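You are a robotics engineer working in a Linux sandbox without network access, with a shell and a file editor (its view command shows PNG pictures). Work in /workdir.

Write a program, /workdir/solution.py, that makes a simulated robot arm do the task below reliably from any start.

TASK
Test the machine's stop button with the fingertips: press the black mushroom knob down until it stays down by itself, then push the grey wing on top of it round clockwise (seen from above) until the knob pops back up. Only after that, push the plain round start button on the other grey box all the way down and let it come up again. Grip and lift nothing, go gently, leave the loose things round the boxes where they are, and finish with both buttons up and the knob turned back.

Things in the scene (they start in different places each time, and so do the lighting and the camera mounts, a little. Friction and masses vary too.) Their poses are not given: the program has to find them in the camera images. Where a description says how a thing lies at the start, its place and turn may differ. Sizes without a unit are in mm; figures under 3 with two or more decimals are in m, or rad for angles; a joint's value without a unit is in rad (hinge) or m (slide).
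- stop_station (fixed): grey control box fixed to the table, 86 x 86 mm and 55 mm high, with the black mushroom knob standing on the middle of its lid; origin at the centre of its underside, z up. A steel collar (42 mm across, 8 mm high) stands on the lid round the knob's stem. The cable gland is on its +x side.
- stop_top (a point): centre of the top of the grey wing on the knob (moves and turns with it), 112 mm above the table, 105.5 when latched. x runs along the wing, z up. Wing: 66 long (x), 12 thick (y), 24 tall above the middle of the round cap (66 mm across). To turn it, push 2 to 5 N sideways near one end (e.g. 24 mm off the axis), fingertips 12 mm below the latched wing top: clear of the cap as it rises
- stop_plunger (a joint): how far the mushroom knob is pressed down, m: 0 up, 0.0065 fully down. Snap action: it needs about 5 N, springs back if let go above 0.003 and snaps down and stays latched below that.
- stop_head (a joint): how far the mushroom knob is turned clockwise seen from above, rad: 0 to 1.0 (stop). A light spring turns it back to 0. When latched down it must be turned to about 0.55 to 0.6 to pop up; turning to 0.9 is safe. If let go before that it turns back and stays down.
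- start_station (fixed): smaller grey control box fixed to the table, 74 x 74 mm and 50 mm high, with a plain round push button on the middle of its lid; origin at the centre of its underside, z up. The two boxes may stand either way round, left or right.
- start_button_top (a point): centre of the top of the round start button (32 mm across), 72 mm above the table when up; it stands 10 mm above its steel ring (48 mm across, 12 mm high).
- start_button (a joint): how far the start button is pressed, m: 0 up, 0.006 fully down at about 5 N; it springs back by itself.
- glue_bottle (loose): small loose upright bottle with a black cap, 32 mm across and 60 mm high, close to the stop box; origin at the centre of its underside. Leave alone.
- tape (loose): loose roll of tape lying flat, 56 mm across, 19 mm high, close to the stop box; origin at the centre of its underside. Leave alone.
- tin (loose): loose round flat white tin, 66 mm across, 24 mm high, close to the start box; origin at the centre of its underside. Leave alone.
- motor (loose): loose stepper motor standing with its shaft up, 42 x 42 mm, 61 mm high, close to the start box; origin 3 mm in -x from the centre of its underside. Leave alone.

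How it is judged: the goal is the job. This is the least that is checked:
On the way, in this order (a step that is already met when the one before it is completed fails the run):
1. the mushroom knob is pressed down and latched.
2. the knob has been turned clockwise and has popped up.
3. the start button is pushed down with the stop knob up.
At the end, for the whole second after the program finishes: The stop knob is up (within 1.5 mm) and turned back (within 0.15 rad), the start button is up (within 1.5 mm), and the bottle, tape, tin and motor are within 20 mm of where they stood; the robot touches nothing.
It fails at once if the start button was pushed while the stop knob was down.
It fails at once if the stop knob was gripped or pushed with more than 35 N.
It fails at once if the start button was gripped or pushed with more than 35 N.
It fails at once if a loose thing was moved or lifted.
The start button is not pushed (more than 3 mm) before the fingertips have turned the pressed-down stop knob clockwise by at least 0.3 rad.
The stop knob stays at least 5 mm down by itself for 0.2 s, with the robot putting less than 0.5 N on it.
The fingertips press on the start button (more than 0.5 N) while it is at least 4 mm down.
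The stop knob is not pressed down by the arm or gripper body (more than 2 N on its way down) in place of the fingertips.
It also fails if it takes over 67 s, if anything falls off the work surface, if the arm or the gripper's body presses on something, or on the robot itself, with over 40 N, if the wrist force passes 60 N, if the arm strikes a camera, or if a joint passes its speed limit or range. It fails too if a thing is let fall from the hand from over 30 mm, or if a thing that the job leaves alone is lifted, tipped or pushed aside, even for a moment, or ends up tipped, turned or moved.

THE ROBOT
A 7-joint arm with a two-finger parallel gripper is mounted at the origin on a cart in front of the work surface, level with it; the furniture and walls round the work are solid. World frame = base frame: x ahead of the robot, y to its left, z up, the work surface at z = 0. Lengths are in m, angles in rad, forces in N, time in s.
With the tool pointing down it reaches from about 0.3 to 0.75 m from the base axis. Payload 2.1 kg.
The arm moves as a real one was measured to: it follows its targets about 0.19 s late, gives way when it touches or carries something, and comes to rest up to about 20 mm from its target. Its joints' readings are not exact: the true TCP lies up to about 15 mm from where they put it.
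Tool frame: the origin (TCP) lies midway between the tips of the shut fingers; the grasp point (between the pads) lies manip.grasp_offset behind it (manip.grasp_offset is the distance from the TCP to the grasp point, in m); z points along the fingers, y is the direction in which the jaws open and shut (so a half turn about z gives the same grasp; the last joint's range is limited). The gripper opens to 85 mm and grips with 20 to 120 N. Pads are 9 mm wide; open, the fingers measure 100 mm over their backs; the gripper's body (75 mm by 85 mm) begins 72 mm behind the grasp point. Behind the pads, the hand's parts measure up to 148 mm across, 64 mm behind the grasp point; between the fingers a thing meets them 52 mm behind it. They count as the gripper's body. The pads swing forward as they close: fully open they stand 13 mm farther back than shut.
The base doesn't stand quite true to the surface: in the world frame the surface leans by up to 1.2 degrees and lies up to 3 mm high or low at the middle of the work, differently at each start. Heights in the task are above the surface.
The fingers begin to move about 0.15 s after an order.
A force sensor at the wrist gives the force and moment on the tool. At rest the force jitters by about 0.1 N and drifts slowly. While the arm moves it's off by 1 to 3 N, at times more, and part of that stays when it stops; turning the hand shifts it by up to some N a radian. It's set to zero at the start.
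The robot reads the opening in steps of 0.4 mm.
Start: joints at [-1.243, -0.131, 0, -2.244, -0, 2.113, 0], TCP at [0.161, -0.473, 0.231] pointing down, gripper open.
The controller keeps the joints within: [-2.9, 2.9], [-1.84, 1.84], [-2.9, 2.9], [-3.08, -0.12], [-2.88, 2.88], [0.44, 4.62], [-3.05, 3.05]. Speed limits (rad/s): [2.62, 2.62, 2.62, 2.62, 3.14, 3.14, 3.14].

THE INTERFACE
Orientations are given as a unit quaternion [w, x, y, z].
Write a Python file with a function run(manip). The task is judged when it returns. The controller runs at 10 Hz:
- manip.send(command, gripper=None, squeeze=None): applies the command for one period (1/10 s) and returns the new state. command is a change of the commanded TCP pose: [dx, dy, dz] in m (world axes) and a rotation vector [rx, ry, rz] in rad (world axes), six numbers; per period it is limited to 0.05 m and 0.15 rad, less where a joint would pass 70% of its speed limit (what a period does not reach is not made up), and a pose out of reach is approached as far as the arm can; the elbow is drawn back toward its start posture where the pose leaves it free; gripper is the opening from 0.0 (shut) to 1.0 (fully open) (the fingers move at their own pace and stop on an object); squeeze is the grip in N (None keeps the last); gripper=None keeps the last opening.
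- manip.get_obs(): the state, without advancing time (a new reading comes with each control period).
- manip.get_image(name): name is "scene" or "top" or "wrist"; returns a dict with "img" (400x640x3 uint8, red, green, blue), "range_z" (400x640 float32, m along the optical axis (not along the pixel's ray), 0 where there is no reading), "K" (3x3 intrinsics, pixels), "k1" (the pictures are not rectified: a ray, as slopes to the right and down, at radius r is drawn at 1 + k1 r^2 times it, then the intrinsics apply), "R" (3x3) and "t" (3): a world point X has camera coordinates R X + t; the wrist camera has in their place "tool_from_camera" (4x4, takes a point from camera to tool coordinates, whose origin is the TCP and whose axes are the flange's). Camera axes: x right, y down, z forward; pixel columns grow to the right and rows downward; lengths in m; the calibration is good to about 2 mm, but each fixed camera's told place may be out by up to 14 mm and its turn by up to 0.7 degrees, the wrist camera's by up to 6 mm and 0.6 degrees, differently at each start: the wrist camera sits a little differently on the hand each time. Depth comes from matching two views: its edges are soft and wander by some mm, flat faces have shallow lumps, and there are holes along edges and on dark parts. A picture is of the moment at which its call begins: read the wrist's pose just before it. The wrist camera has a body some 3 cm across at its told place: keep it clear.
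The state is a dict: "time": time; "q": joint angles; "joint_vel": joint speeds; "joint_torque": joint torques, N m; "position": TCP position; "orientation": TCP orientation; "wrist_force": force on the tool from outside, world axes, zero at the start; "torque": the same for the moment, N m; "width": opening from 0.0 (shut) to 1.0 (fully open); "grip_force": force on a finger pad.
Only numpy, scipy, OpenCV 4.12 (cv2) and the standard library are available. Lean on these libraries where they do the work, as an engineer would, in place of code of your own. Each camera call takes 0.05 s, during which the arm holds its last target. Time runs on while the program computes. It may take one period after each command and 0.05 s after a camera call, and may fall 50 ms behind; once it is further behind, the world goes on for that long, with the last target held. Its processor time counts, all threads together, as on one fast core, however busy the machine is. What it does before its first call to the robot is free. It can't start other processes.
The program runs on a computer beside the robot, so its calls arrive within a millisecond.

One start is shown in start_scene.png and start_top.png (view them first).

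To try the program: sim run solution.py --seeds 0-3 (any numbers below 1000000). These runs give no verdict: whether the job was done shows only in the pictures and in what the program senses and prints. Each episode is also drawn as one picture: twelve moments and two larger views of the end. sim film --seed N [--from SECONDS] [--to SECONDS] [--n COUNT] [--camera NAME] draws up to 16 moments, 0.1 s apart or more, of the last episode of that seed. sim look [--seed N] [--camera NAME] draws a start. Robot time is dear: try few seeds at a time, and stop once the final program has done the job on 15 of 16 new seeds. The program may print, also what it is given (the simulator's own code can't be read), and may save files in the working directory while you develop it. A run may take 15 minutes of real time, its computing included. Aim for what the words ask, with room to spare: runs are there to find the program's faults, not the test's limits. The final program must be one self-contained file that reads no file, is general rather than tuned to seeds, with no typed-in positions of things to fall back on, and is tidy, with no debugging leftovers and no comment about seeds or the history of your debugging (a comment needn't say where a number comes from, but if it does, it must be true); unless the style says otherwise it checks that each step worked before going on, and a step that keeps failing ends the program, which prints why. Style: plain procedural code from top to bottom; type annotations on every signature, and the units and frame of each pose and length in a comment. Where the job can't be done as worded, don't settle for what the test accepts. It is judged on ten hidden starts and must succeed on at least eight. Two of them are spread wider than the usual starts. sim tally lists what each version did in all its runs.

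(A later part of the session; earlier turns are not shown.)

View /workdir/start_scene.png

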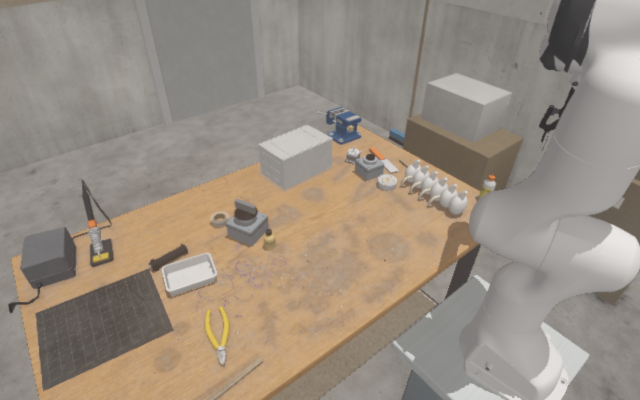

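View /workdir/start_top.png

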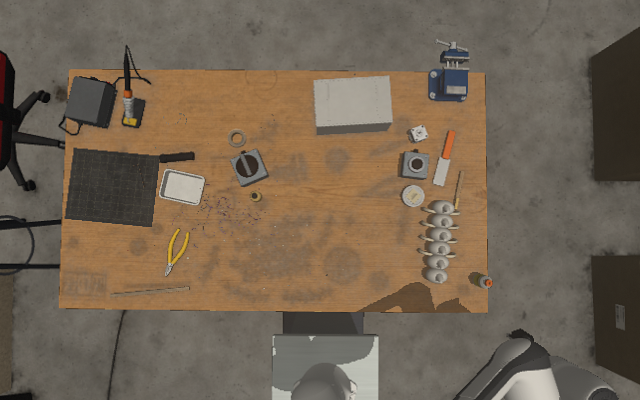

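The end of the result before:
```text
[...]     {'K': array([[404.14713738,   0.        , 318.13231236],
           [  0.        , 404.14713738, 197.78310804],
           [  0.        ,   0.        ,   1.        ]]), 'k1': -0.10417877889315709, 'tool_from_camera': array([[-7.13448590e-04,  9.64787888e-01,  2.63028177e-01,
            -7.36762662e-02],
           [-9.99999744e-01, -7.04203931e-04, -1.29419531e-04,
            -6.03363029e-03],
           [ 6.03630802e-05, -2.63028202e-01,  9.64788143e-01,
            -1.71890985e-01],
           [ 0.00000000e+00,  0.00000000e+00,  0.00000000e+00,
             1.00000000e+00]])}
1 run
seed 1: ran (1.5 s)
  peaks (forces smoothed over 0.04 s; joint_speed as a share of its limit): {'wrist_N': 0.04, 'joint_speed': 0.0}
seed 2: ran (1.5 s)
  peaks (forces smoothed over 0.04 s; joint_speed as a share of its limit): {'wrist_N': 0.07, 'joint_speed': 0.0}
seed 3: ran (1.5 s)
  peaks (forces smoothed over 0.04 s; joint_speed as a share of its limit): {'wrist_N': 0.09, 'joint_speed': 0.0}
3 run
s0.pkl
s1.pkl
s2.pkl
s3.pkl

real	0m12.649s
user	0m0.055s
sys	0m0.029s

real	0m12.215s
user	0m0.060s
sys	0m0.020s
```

```bash
cd /workdir; cat > lib.py <<'E'
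import pickle, numpy as np, cv2
def cloud(f,R=None,t=None):
    h,w=f['range_z'].shape
    u,v=np.meshgrid(np.arange(w),np.arange(h))
    n=cv2.undistortPoints(np.stack([u,v],-1).reshape(-1,1,2).astype(np.float64),f['K'],np.array([f['k1'],0,0,0])).reshape(h,w,2)
    z=f['range_z']
    P=np.dstack([n*z[...,None],z])
    if R is None: R,t=f['R'],f['t']
    return (P-t)@R
def col(z,lo,hi,valid):
    c=cv2.applyColorMap(np.clip((z-lo)/(hi-lo)*255,0,255).astype(np.uint8),cv2.COLORMAP_TURBO); c[~valid]=0; return c
E
python3 -c "
from lib import *
rows=[]
for i in (0,1):
    d=pickle.load(open(f'd/s{i}.pkl','rb'))
    f=d['top'];P=cloud(f)
    a=np.hstack([f['img'][60:310,170:500,::-1],col(P[...,2],-.02,.13,f['range_z']>0)[60:310,170:500]])
    f=d['scene'];P=cloud(f)
    b=np.hstack([f['img'][80:330,170:500,::-1],col(P[...,2],-.02,.13,f['range_z']>0)[80:330,170:500]])
    rows+=[np.vstack([a,b])]
cv2.imwrite('m.png',cv2.resize(rows[0],None,fx=2.5,fy=2.5,interpolation=cv2.INTER_NEAREST))
cv2.imwrite('m2.png',cv2.resize(rows[1],None,fx=2.5,fy=2.5,interpolation=cv2.INTER_NEAREST))
f=d['wrist'];cv2.imwrite('w.png',np.hstack([f['img'][...,::-1],col(f['range_z'],0.05,.5,f['range_z']>0)]))
"
```

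View /workdir/m.png

View /workdir/m2.png

View /workdir/w.png

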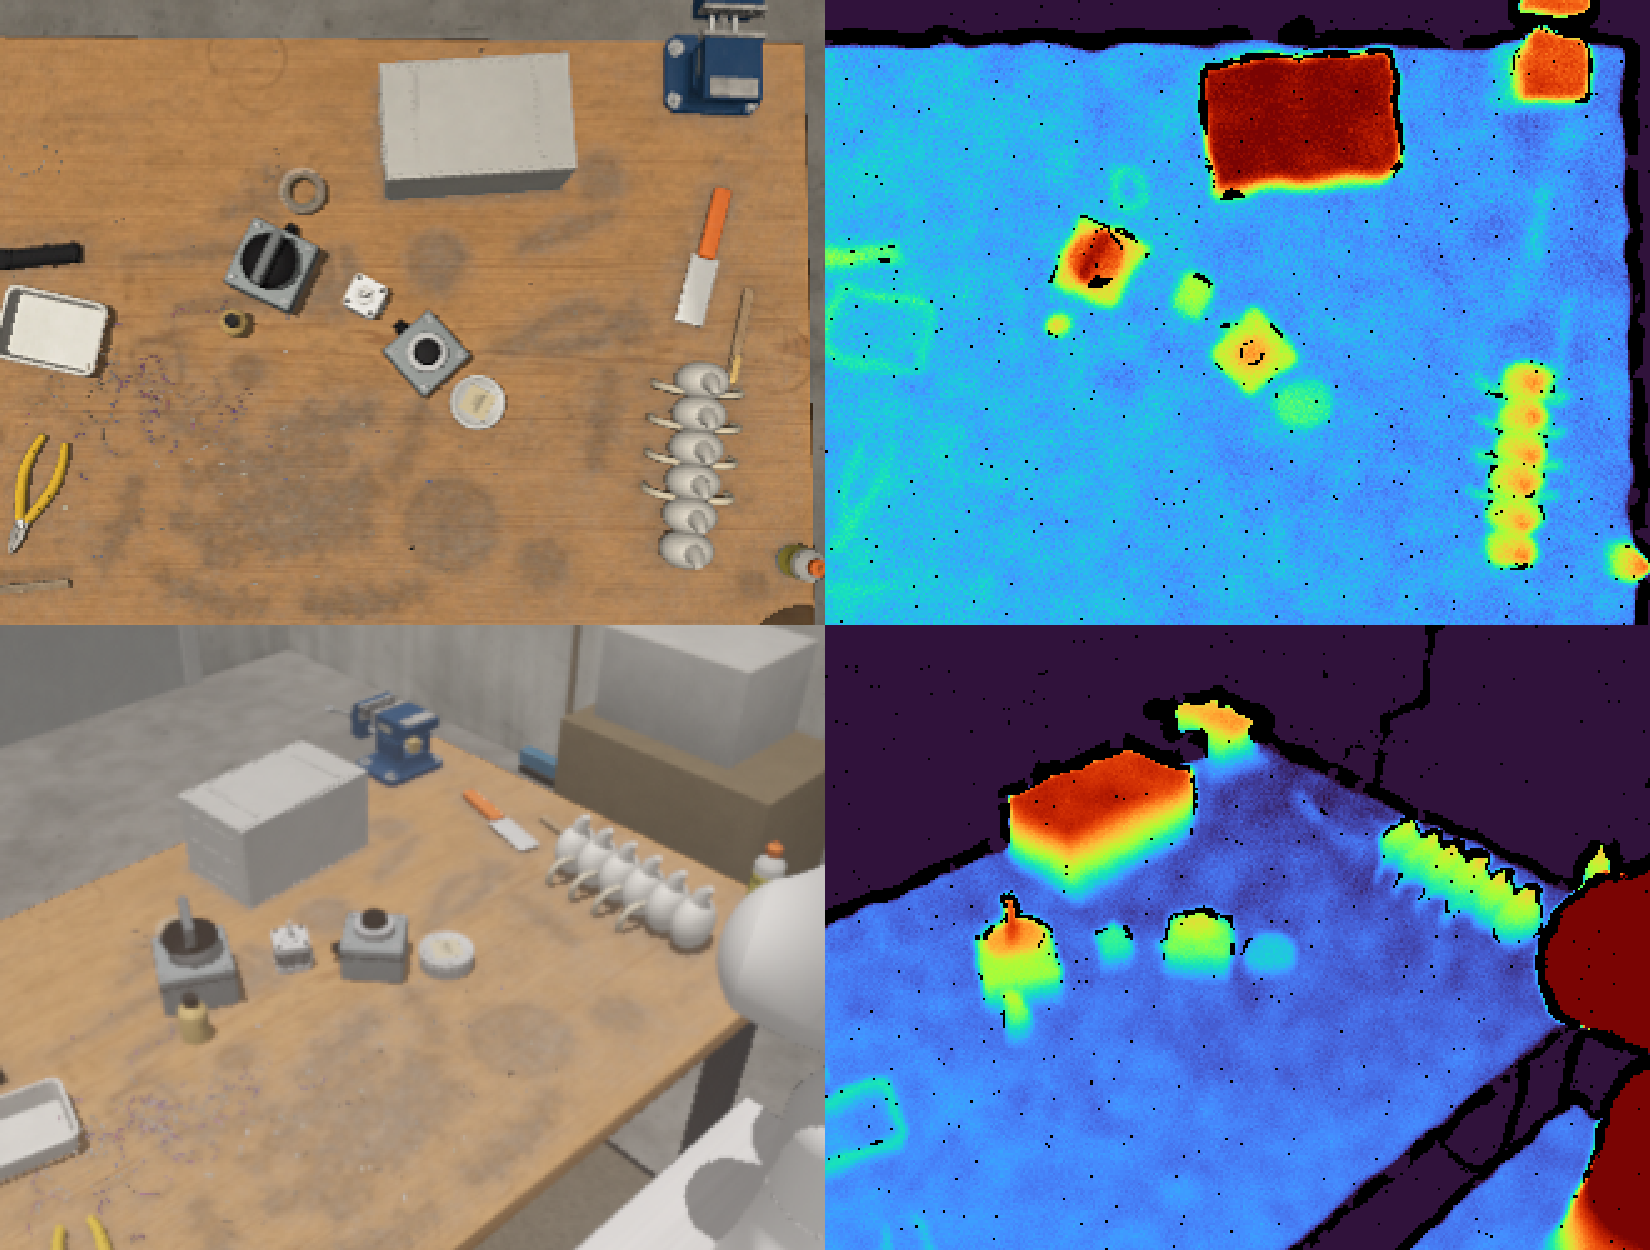

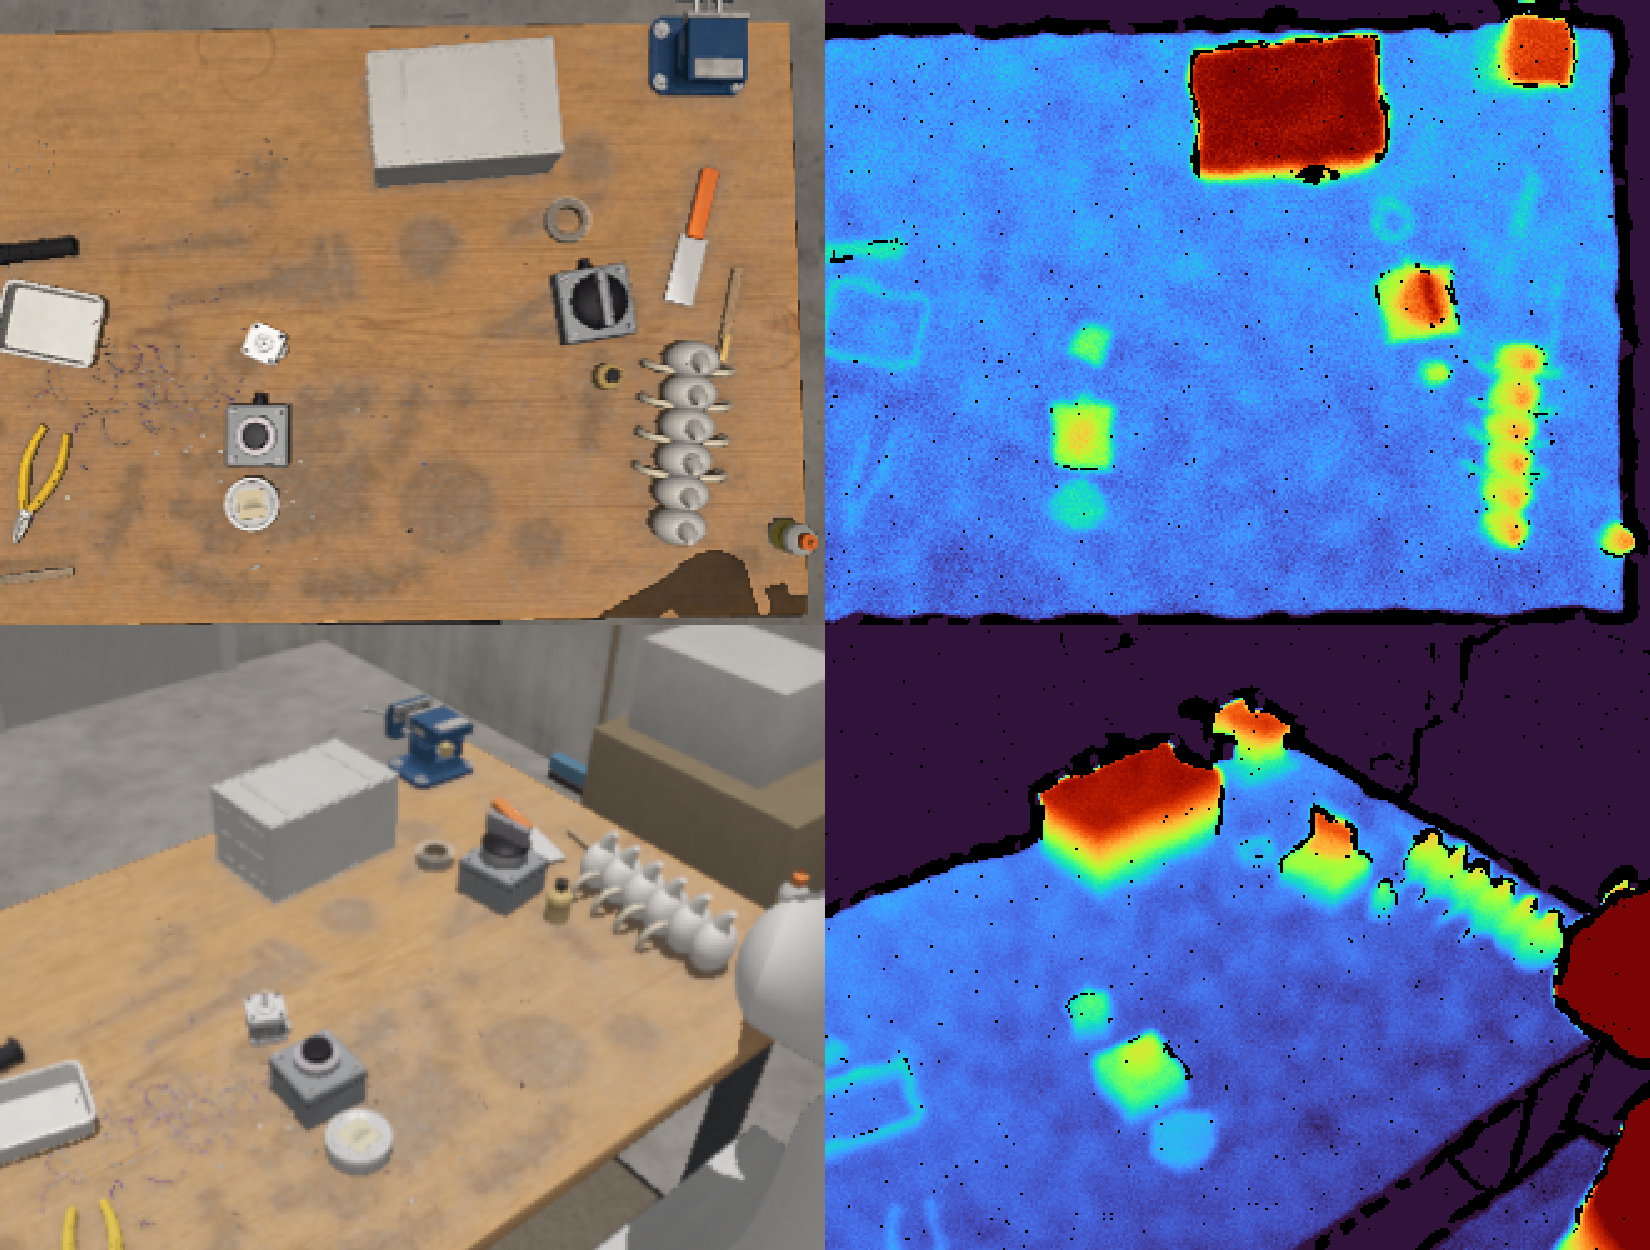

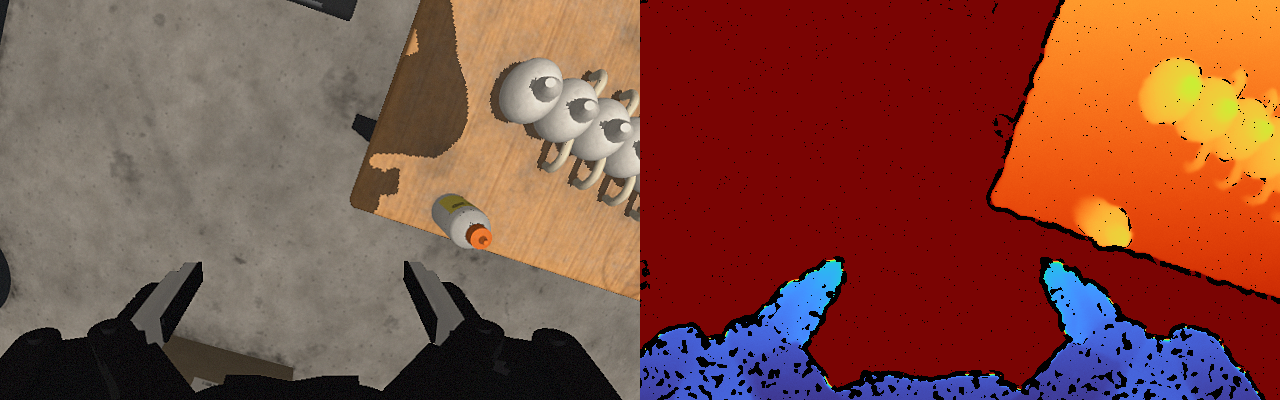

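```bash
cd /workdir; cat > coarse.py <<'E'
from lib import *
import time
from scipy import ndimage
CELL=0.003
LO=np.array([0.25,-0.6]); SH=(200,400)
def plane(P):
    keep=np.abs(P[:,2]-np.median(P[:,2]))<0.02
    A=np.c_[P[:,:2],np.ones(len(P))]
    for tol in (0.012,0.008,0.006):
        c=np.linalg.lstsq(A[keep],P[keep,2],rcond=None)[0]
        keep=np.abs(A@c-P[:,2])<tol
    return c
def hmap(f):
    P=cloud(f)[f['range_z']>0]; g=f['img'].mean(2)[f['range_z']>0]
    ij=np.round((P[:,:2]-LO)/CELL).astype(int)
    ok=(ij>=0).all(1)&(ij<SH).all(1)&(P[:,2]>-0.05)
    P=P[ok];ij=ij[ok]
    c=plane(P[::5])
    h=P[:,2]-P[:,:2]@c[:2]-c[2]
    H=np.full(SH,-1.0); np.maximum.at(H,tuple(ij.T),h)
    idx=ndimage.distance_transform_edt(H==-1,return_distances=False,return_indices=True)
    return H[tuple(idx)].astype(np.float32),c
def tmpl(kind,yaw):
    a=np.arange(-20,21)*CELL
    X,Y=np.meshgrid(a,a,indexing='ij'); x=X*np.cos(yaw)+Y*np.sin(yaw); y=-X*np.sin(yaw)+Y*np.cos(yaw); r=np.hypot(x,y)
    T=np.zeros_like(x)
    if kind=='stop':
        T[np.maximum(abs(x),abs(y))<.043]=.055;T[r<.033]=.085;T[(abs(x)<.033)&(abs(y)<.006)]=.112
    else:
        T[np.maximum(abs(x),abs(y))<.037]=.05;T[r<.024]=.062;T[r<.016]=.072
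    return cv2.GaussianBlur(T.astype(np.float32),(0,0),1.0)
def find(H,kind):
    yaws=np.radians(np.arange(-90,90,10))
    S=np.array([cv2.matchTemplate(H,tmpl(kind,y),cv2.TM_SQDIFF) for y in yaws])
    k,i,j=np.unravel_index(S.argmin(),S.shape)
    M=S.min(0).copy(); M[max(i-20,0):i+20,max(j-20,0):j+20]=1e9
    i2,j2=np.unravel_index(M.argmin(),M.shape)
    return LO+CELL*np.array([i+20,j+20]),yaws[k],np.sqrt(S.min())/41,np.sqrt(M.min())/41,LO+CELL*np.array([i2+20,j2+20])
if __name__=='__main__':
  import glob
  for n in sorted(glob.glob('d/s*.pkl')):
    d=pickle.load(open(n,'rb'));t=time.time()
    H,c=hmap(d['top'])
    print(n,c.round(4))
    for k in('stop','start'):print('  ',k,*[np.round(v,4) for v in find(H,k)])
    print(time.time()-t)
E
python3 coarse.py
```

```text
d/s0.pkl [-0.0027  0.0125  0.0147]
   stop [0.682 0.165] -0.5236 0.0094 0.0198 [ 0.574 -0.018]
   start [ 0.571 -0.018] 0.6981 0.0101 0.0186 [ 0.523 -0.342]
0.3751945495605469
d/s1.pkl [ 0.0168 -0.0018 -0.0029]
   stop [ 0.604 -0.237] 0.1745 0.0089 0.0211 [0.451 0.168]
   start [0.451 0.168] -1.5708 0.0073 0.0203 [ 0.52  -0.357]
0.2843632698059082
d/s2.pkl [0.0065 0.0191 0.0009]
   stop [0.613 0.168] -0.5236 0.0112 0.0228 [ 0.493 -0.036]
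   start [ 0.493 -0.036] -0.1745 0.0076 0.0221 [ 0.532 -0.345]
0.3075072765350342
d/s3.pkl [-0.0211  0.0085  0.0082]
   stop [ 0.583 -0.12 ] 0.8727 0.0113 0.0201 [0.481 0.132]
   start [0.481 0.132] -1.3963 0.0071 0.02 [ 0.514 -0.327]
0.30623507499694824
```

```bash
cd /workdir; cat > ex1.py <<'E'
import sys; sys.path.insert(0,'/workdir')
import pickle, numpy as np
from scipy.spatial.transform import Rotation as Rot
exec(open('/workdir/lib.py').read()); exec(open('/workdir/coarse.py').read().replace('from lib import *','').split("if __name__")[0])
def run(manip):
    log=[];pics=[]
    o=manip.get_obs()
    top=manip.get_image('top')
    H,c=hmap(top)
    stop=find(H,'stop');start=find(H,'start')
    cmd={'p':o['position'].copy(),'R':Rot.from_quat(o['orientation'],scalar_first=True)}
    def step(p,R,g=0.0):
        o=manip.send(np.r_[p-cmd['p'],(R*cmd['R'].inv()).as_rotvec()],gripper=g)
        cmd['p']=p.copy();cmd['R']=R
        log.append(dict(o,cp=p.copy(),cR=R.as_quat(scalar_first=True)));return o
    def move(p,R,T,wait=8):
        p0,R0=cmd['p'].copy(),cmd['R'];rv=(R*R0.inv()).as_rotvec();n=int(T*10)
        for i in range(1,n+1):
            s=i/n;s=s*s*(3-2*s)
            step(p0+s*(p-p0),Rot.from_rotvec(s*rv)*R0)
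        for i in range(wait):o=step(p,R)
        print(round(log[-1]['time'],1),p.round(4),'err',((log[-1]['position']-p)*1000).round(1),(Rot.from_quat(log[-1]['orientation'],scalar_first=True)*R.inv()).as_rotvec().round(3),log[-1]['wrist_force'].round(1))
    def pic():
        o=manip.get_obs();pics.append((o,manip.get_image('wrist')))
    D=lambda y:Rot.from_euler('z',y)*Rot.from_euler('x',np.pi)
    pic()
    move(np.r_[start[0],0.2],D(0),3.5);pic()
    move(np.r_[start[0],0.12],D(0),1);pic()
    move(np.r_[start[0],0.2],D(0),1)
    R=D(stop[1])
    move(np.r_[stop[0],0.2],R,2);pic()
    p=np.r_[stop[0],0.16]
    move(p,R,1);pic()
    for ax in range(3):
        e=np.eye(3)[ax]
        for d in (0.02,-0.02,0):
            p0=cmd['p'].copy()
            for i in range(1,16): step(p0+(p+d*e-p0)*i/15,R)
            move(p+d*e,R,0.1,4)
            if d: pic()
    pickle.dump(dict(log=log,pics=pics,top=top,stop=stop,start=start),open('/workdir/d/e1.pkl','wb'))
E
sim run ex1.py --seeds 1
```

```text
seed 1: ran (32.4 s)
  peaks (forces smoothed over 0.04 s; joint_speed as a share of its limit): {'wrist_N': 0.68, 'joint_speed': 0.32}
  printed:
    4.4 [0.481 0.132 0.2  ] err [-8.2 -1.8 -0.4] [0.007 0.009 0.015] [ 1.3  4.9 -0. ]
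    6.2 [0.481 0.132 0.12 ] err [-3.4 -0.1 -0.2] [0.008 0.019 0.014] [1.3 4.8 0.2]
    8.1 [0.481 0.132 0.2  ] err [ 3.4 -0.8 -5.3] [ 0.002 -0.016  0.015] [1.3 4.7 0.2]
    10.9 [ 0.583 -0.12   0.2  ] err [-2.1 -0.8 -3.6] [-0.008 -0.012 -0.012] [-0.8  7.2  0.2]
    12.8 [ 0.583 -0.12   0.16 ] err [-3.5  0.  -0.2] [ 0.003  0.021 -0.012] [-1.   6.9  0.5]
    14.8 [ 0.603 -0.12   0.16 ] err [-7.9  1.6 -1.8] [ 0.005  0.009 -0.005] [-1.   7.2  0.1]
    16.9 [ 0.563 -0.12   0.16 ] err [ 1.7  0.7 -4.4] [ 0.012  0.023 -0.017] [-0.8  7.   0.1]
    18.9 [ 0.583 -0.12   0.16 ] err [-8.2  2.9 -1.6] [ 0.01  0.01 -0.01] [-0.8  6.8  0.2]
    20.9 [ 0.583 -0.1    0.16 ] err [-5.1 -1.3 -1.6] [0.015 0.009 0.015] [-0.9  6.5  0.2]
    22.9 [ 0.583 -0.14   0.16 ] err [-6.7  4.6 -1.7] [ 0.011  0.006 -0.015] [-0.7  7.3  0.4]
    25.0 [ 0.583 -0.12   0.16 ] err [-3.6 -1.2 -1.7] [0.014 0.005 0.008] [-0.8  6.9  0.3]
    27.0 [ 0.583 -0.12   0.18 ] err [ 2.6 -2.5 -8.8] [ 0.01  -0.012  0.008] [-0.8  6.9  0.3]
    29.1 [ 0.583 -0.12   0.14 ] err [-3.9 -1.2  0.3] [0.016 0.018 0.008] [-0.7  7.1  0.2]
    31.1 [ 0.583 -0.12   0.16 ] err [-0.2 -2.  -8.3] [ 0.012 -0.001  0.008] [-0.7  7.   0.2]
seed 1 drawn, picture: /workdir/pics/film_5_1.png
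1 run
```

```bash
cd /workdir; python3 -c "
from lib import *
d=pickle.load(open('d/e1.pkl','rb'))
rows=[]
for o,f in d['pics'][1:5]:
    rows.append(np.hstack([f['img'][...,::-1],col(f['range_z'],0.1,.4,f['range_z']>0)]))
cv2.imwrite('w.png',np.vstack(rows))
np.set_printoptions(suppress=True,linewidth=200)
for l in d['log'][124:200]: print(round(l['time'],2),(l['cp']*1000).round(1),(l['position']*1000).round(1),l['wrist_force'].round(1),l['width'])
"
```

View /workdir/w.png

```text
12.75 [ 583. -120.  160.] [ 579.5 -120.   159.8] [-1.   6.9  0.5] 0.0
12.9 [ 584.3 -120.   160. ] [ 579.5 -119.9  159.8] [-0.7  7.1  0.4] 0.0
13.0 [ 585.7 -120.   160. ] [ 579.6 -119.8  159.8] [-0.8  6.8  0.5] 0.0
13.1 [ 587. -120.  160.] [ 579.7 -119.5  159.8] [-1.   7.2  0.5] 0.0
13.2 [ 588.3 -120.   160. ] [ 579.9 -119.2  159.9] [-1.   6.9  0.6] 0.0
13.3 [ 589.7 -120.   160. ] [ 580.1 -118.9  159.9] [-0.8  7.3  0.5] 0.0
13.4 [ 591. -120.  160.] [ 580.3 -118.6  159.8] [-0.9  6.9  0.4] 0.0
13.5 [ 592.3 -120.   160. ] [ 580.5 -118.3  159.6] [-1.   7.1  0.4] 0.0
13.6 [ 593.7 -120.   160. ] [ 580.9 -118.1  159.4] [-1.   6.8  0.2] 0.0
13.7 [ 595. -120.  160.] [ 581.9 -118.   159.3] [-1.   6.9 -0.2] 0.0
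13.8 [ 596.3 -120.   160. ] [ 583.3 -118.   159.3] [-0.7  6.7 -0.1] 0.0
13.9 [ 597.7 -120.   160. ] [ 584.9 -118.   159.3] [-0.7  7.1  0.1] 0.0
14.0 [ 599. -120.  160.] [ 586.5 -118.1  159.2] [-1.   6.9  0.1] 0.0
14.1 [ 600.3 -120.   160. ] [ 588.1 -118.1  159. ] [-1.   7.3  0.3] 0.0
14.2 [ 601.7 -120.   160. ] [ 589.7 -118.2  158.9] [-0.7  7.   0.7] 0.0
14.3 [ 603. -120.  160.] [ 591.4 -118.2  158.8] [-1.   7.1  0.2] 0.0
14.4 [ 603. -120.  160.] [ 593.  -118.3  158.7] [-1.1  7.2  0.4] 0.0
14.5 [ 603. -120.  160.] [ 594.2 -118.3  158.6] [-1.3  7.5 -0.4] 0.0
14.6 [ 603. -120.  160.] [ 594.8 -118.3  158.4] [-0.8  7.3 -0.1] 0.0
14.7 [ 603. -120.  160.] [ 595.1 -118.4  158.2] [-0.8  7.2  0. ] 0.0
14.8 [ 603. -120.  160.] [ 595.1 -118.4  158.2] [-1.   7.2  0.1] 0.0
14.95 [ 600.3 -120.   160. ] [ 595.2 -118.4  158.3] [-1.   7.1  0.1] 0.0
15.05 [ 597.7 -120.   160. ] [ 595.2 -118.5  158.3] [-1.1  7.3  0.1] 0.0
15.15 [ 595. -120.  160.] [ 595.1 -118.8  158.3] [-1.1  6.9  0.1] 0.0
15.25 [ 592.3 -120.   160. ] [ 595.  -119.3  158.3] [-1.   7.2 -0.2] 0.0
15.35 [ 589.7 -120.   160. ] [ 594.8 -119.9  158.2] [-0.6  6.9  0.2] 0.0
15.45 [ 587. -120.  160.] [ 593.9 -120.3  157.4] [-1.   6.9  0.4] 0.0
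15.55 [ 584.3 -120.   160. ] [ 592.4 -120.5  156. ] [-1.   7.1  0.2] 0.0
15.65 [ 581.7 -120.   160. ] [ 590.3 -120.6  154.6] [-1.1  7.  -0.3] 0.0
15.75 [ 579. -120.  160.] [ 587.8 -120.6  153.9] [-0.8  7.6 -0.8] 0.0
15.85 [ 576.3 -120.   160. ] [ 585.  -120.5  153.9] [-0.9  7.   0.2] 0.0
15.95 [ 573.7 -120.   160. ] [ 582.1 -120.3  154.3] [-0.5  6.7  0.2] 0.0
16.05 [ 571. -120.  160.] [ 579.3 -120.2  154.7] [-1.   6.7 -0.2] 0.0
16.15 [ 568.3 -120.   160. ] [ 576.6 -120.1  155. ] [-0.8  7.   0.2] 0.0
16.25 [ 565.7 -120.   160. ] [ 573.8 -120.   155.1] [-0.8  7.3 -0.3] 0.0
16.35 [ 563. -120.  160.] [ 571.1 -119.9  155.1] [-1.   6.8  0.2] 0.0
16.45 [ 563. -120.  160.] [ 568.4 -119.8  155. ] [-0.7  7.2 -0. ] 0.0
16.55 [ 563. -120.  160.] [ 566.2 -119.7  155.2] [-1.   7.  -0.2] 0.0
16.65 [ 563. -120.  160.] [ 565.1 -119.6  155.4] [-0.8  7.   0.3] 0.0
16.75 [ 563. -120.  160.] [ 564.7 -119.4  155.6] [-1.   7.1  0.4] 0.0
16.85 [ 563. -120.  160.] [ 564.7 -119.3  155.6] [-0.8  7.   0.1] 0.0
17.0 [ 564.3 -120.   160. ] [ 564.6 -119.2  155.5] [-0.8  7.   0.3] 0.0
17.1 [ 565.7 -120.   160. ] [ 564.7 -119.1  155.6] [-0.8  7.1  0.1] 0.0
17.2 [ 567. -120.  160.] [ 564.9 -119.   155.6] [-0.8  7.1 -0. ] 0.0
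17.3 [ 568.3 -120.   160. ] [ 565.1 -118.7  155.6] [-0.8  7.   0.1] 0.0
17.4 [ 569.7 -120.   160. ] [ 565.3 -118.4  155.7] [-0.8  6.8 -0.1] 0.0
17.5 [ 571. -120.  160.] [ 565.5 -118.1  155.7] [-0.7  7.1  0. ] 0.0
17.6 [ 572.3 -120.   160. ] [ 565.7 -117.9  155.7] [-0.9  7.   0.2] 0.0
17.7 [ 573.7 -120.   160. ] [ 565.9 -117.6  155.8] [-0.7  7.3 -0.1] 0.0
17.8 [ 575. -120.  160.] [ 566.  -117.4  155.8] [-0.9  7.1 -0. ] 0.0
17.9 [ 576.3 -120.   160. ] [ 566.4 -117.2  156.1] [-0.6  7.4  0.1] 0.0
18.0 [ 577.7 -120.   160. ] [ 567.2 -117.1  156.8] [-1.   7.1  0.2] 0.0
18.1 [ 579. -120.  160.] [ 568.1 -117.   157.6] [-0.6  7.1  0.1] 0.0
18.2 [ 580.3 -120.   160. ] [ 569.1 -116.9  158.4] [-0.6  7.   0.4] 0.0
18.3 [ 581.7 -120.   160. ] [ 570.1 -116.9  159.1] [-0.7  7.2  0.1] 0.0
18.4 [ 583. -120.  160.] [ 571.4 -116.9  159.4] [-0.5  6.7  0.1] 0.0
18.5 [ 583. -120.  160.] [ 572.8 -116.9  159.3] [-1.3  7.   0.5] 0.0
18.6 [ 583. -120.  160.] [ 574. -117.  159.] [-1.1  7.   0.1] 0.0
18.7 [ 583. -120.  160.] [ 574.5 -117.1  158.7] [-0.8  6.8  0.2] 0.0
18.8 [ 583. -120.  160.] [ 574.8 -117.1  158.4] [-0.8  6.9  0. ] 0.0
18.9 [ 583. -120.  160.] [ 574.8 -117.1  158.4] [-0.8  6.8  0.2] 0.0
19.0 [ 583.  -118.7  160. ] [ 574.9 -117.2  158.5] [-0.9  6.9  0.1] 0.0
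19.1 [ 583.  -117.3  160. ] [ 575.  -116.9  158.5] [-0.9  6.9  0. ] 0.0
19.2 [ 583. -116.  160.] [ 575.1 -116.   158.5] [-1.1  6.6  0.2] 0.0
19.3 [ 583.  -114.7  160. ] [ 575.4 -114.9  158.5] [-0.8  6.7 -0.2] 0.0
19.4 [ 583.  -113.3  160. ] [ 575.6 -113.7  158.5] [-0.4  6.5 -0. ] 0.0
19.5 [ 583. -112.  160.] [ 575.8 -112.6  158.5] [-0.8  7.   0.3] 0.0
19.6 [ 583.  -110.7  160. ] [ 576.  -111.6  158.4] [-1.   6.6  0.4] 0.0
19.7 [ 583.  -109.3  160. ] [ 576.2 -110.6  158.4] [-1.3  6.5  0.4] 0.0
19.8 [ 583. -108.  160.] [ 576.4 -109.6  158.4] [-0.5  6.4  0.1] 0.0
19.9 [ 583.  -106.7  160. ] [ 576.6 -108.6  158.4] [-1.1  6.9 -0.1] 0.0
20.0 [ 583.  -105.3  160. ] [ 576.8 -107.6  158.4] [-1.1  6.8  0.1] 0.0
20.1 [ 583. -104.  160.] [ 577.  -106.6  158.4] [-1.2  7.1 -0.3] 0.0
20.2 [ 583.  -102.7  160. ] [ 577.2 -105.5  158.4] [-1.   7.4  0.4] 0.0
20.3 [ 583.  -101.3  160. ] [ 577.3 -104.5  158.4] [-1.1  6.8 -0.2] 0.0
20.4 [ 583. -100.  160.] [ 577.5 -103.5  158.5] [-1.2  6.8 -0.1] 0.0
```

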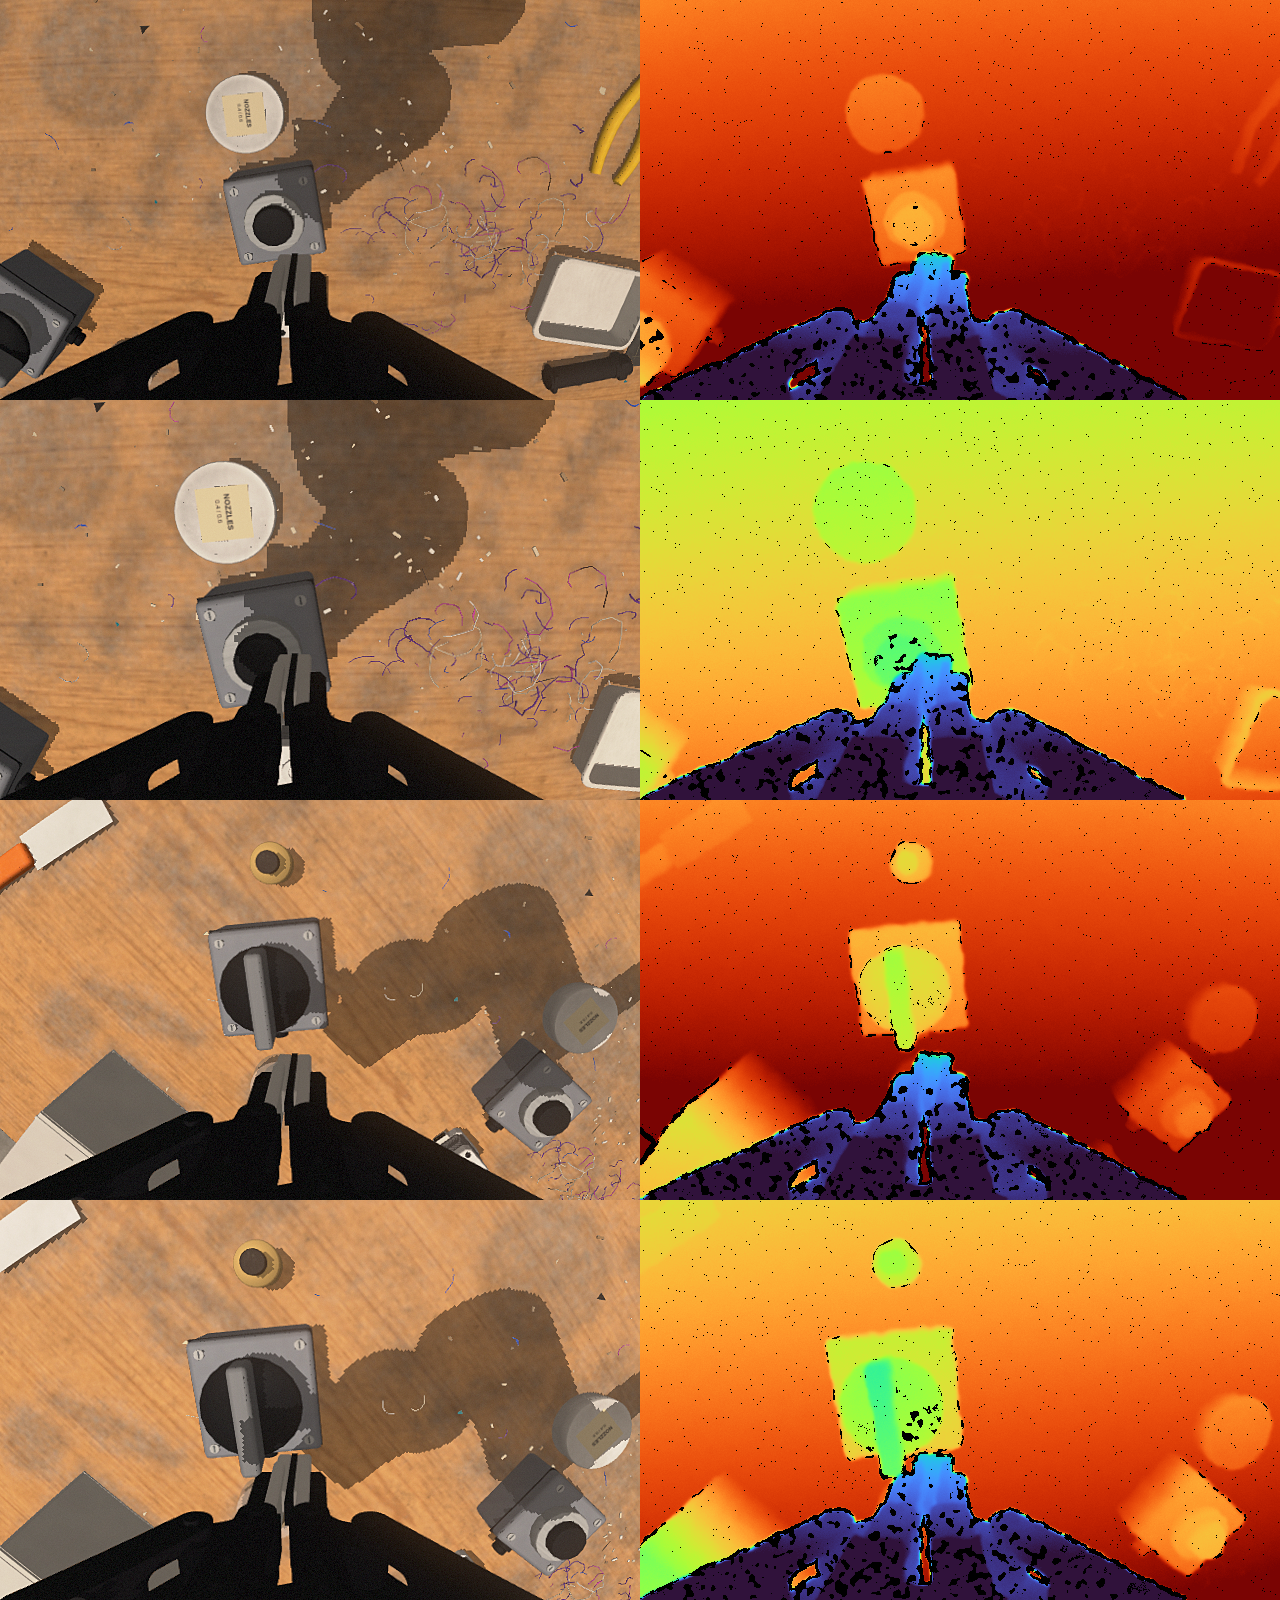

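```bash
cd /workdir; cat > a1.py <<'E'
from lib import *
from scipy.spatial.transform import Rotation as Rot
np.set_printoptions(suppress=True,linewidth=200,precision=4)
d=pickle.load(open('d/e1.pkl','rb'))
def toolcloud(f):
    T=f['tool_from_camera']; return cloud(f,np.eye(3),np.zeros(3))@T[:3,:3].T+T[:3,3]
def proj(f,X):
    T=np.linalg.inv(f['tool_from_camera']); c=X@T[:3,:3].T+T[:3,3]
    return cv2.projectPoints(c.reshape(-1,1,3),np.zeros(3),np.zeros(3),f['K'],np.array([f['k1'],0,0,0]))[0].reshape(-1,2)
if __name__=='__main__':
  ims=[]
  fs=[d['pics'][0][1],d['pics'][1][1],d['pics'][3][1]]
  print(fs[0]['tool_from_camera'])
  for k,f in enumerate(fs):
    im=cv2.resize(np.clip(f['img'][230:350,170:450,::-1]*1.8,0,255).astype(np.uint8),None,fx=5,fy=5,interpolation=cv2.INTER_NEAREST)
    X=np.array([[x,y,0] for x in(-.0045,.0045) for y in (-.0075,0,.0075)]) if k else np.array([[x,y,-.013] for x in(-.0045,.0045) for y in (-.05,-.0425,.0425,.05)])
    for u in proj(f,X): cv2.circle(im,tuple(np.round((u-[170,230]+.5)*5).astype(int)),3,(0,0,255),-1)
    ims.append(im)
  cv2.imwrite('m.png',np.vstack(ims))
  ims=[]
  for f in fs:
    P=toolcloud(f)[f['range_z']>0]; P=P[(P[:,2]<0.02)&(P[:,2]>-.06)&(abs(P[:,1])<.06)]
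    a=np.full((500,1500,3),255,np.uint8)
    for (i,j,ox) in((1,2,400),(0,2,1100)):
        u=(P[:,i]*6000+ox).astype(int);v=(P[:,j]*6000+380).astype(int);ok=(u>=0)&(u<1500)&(v>=0)&(v<500)
        for g in range(-6,7): cv2.line(a,(ox+g*60,0),(ox+g*60,500),(200,200,200) if g else (0,0,255))
        a[v[ok],u[ok]]=0
    for g in range(-6,2): cv2.line(a,(0,380+g*60),(1500,380+g*60),(200,200,200) if g else (0,0,255))
    ims.append(cv2.erode(a,np.ones((2,2))))
  cv2.imwrite('m2.png',np.vstack(ims))
E
python3 a1.py
```

View /workdir/m.png

View /workdir/m2.png

```text
[[-0.0007  0.9648  0.263  -0.0737]
 [-1.     -0.0007 -0.0001 -0.006 ]
 [ 0.0001 -0.263   0.9648 -0.1719]
 [ 0.      0.      0.      1.    ]]
```

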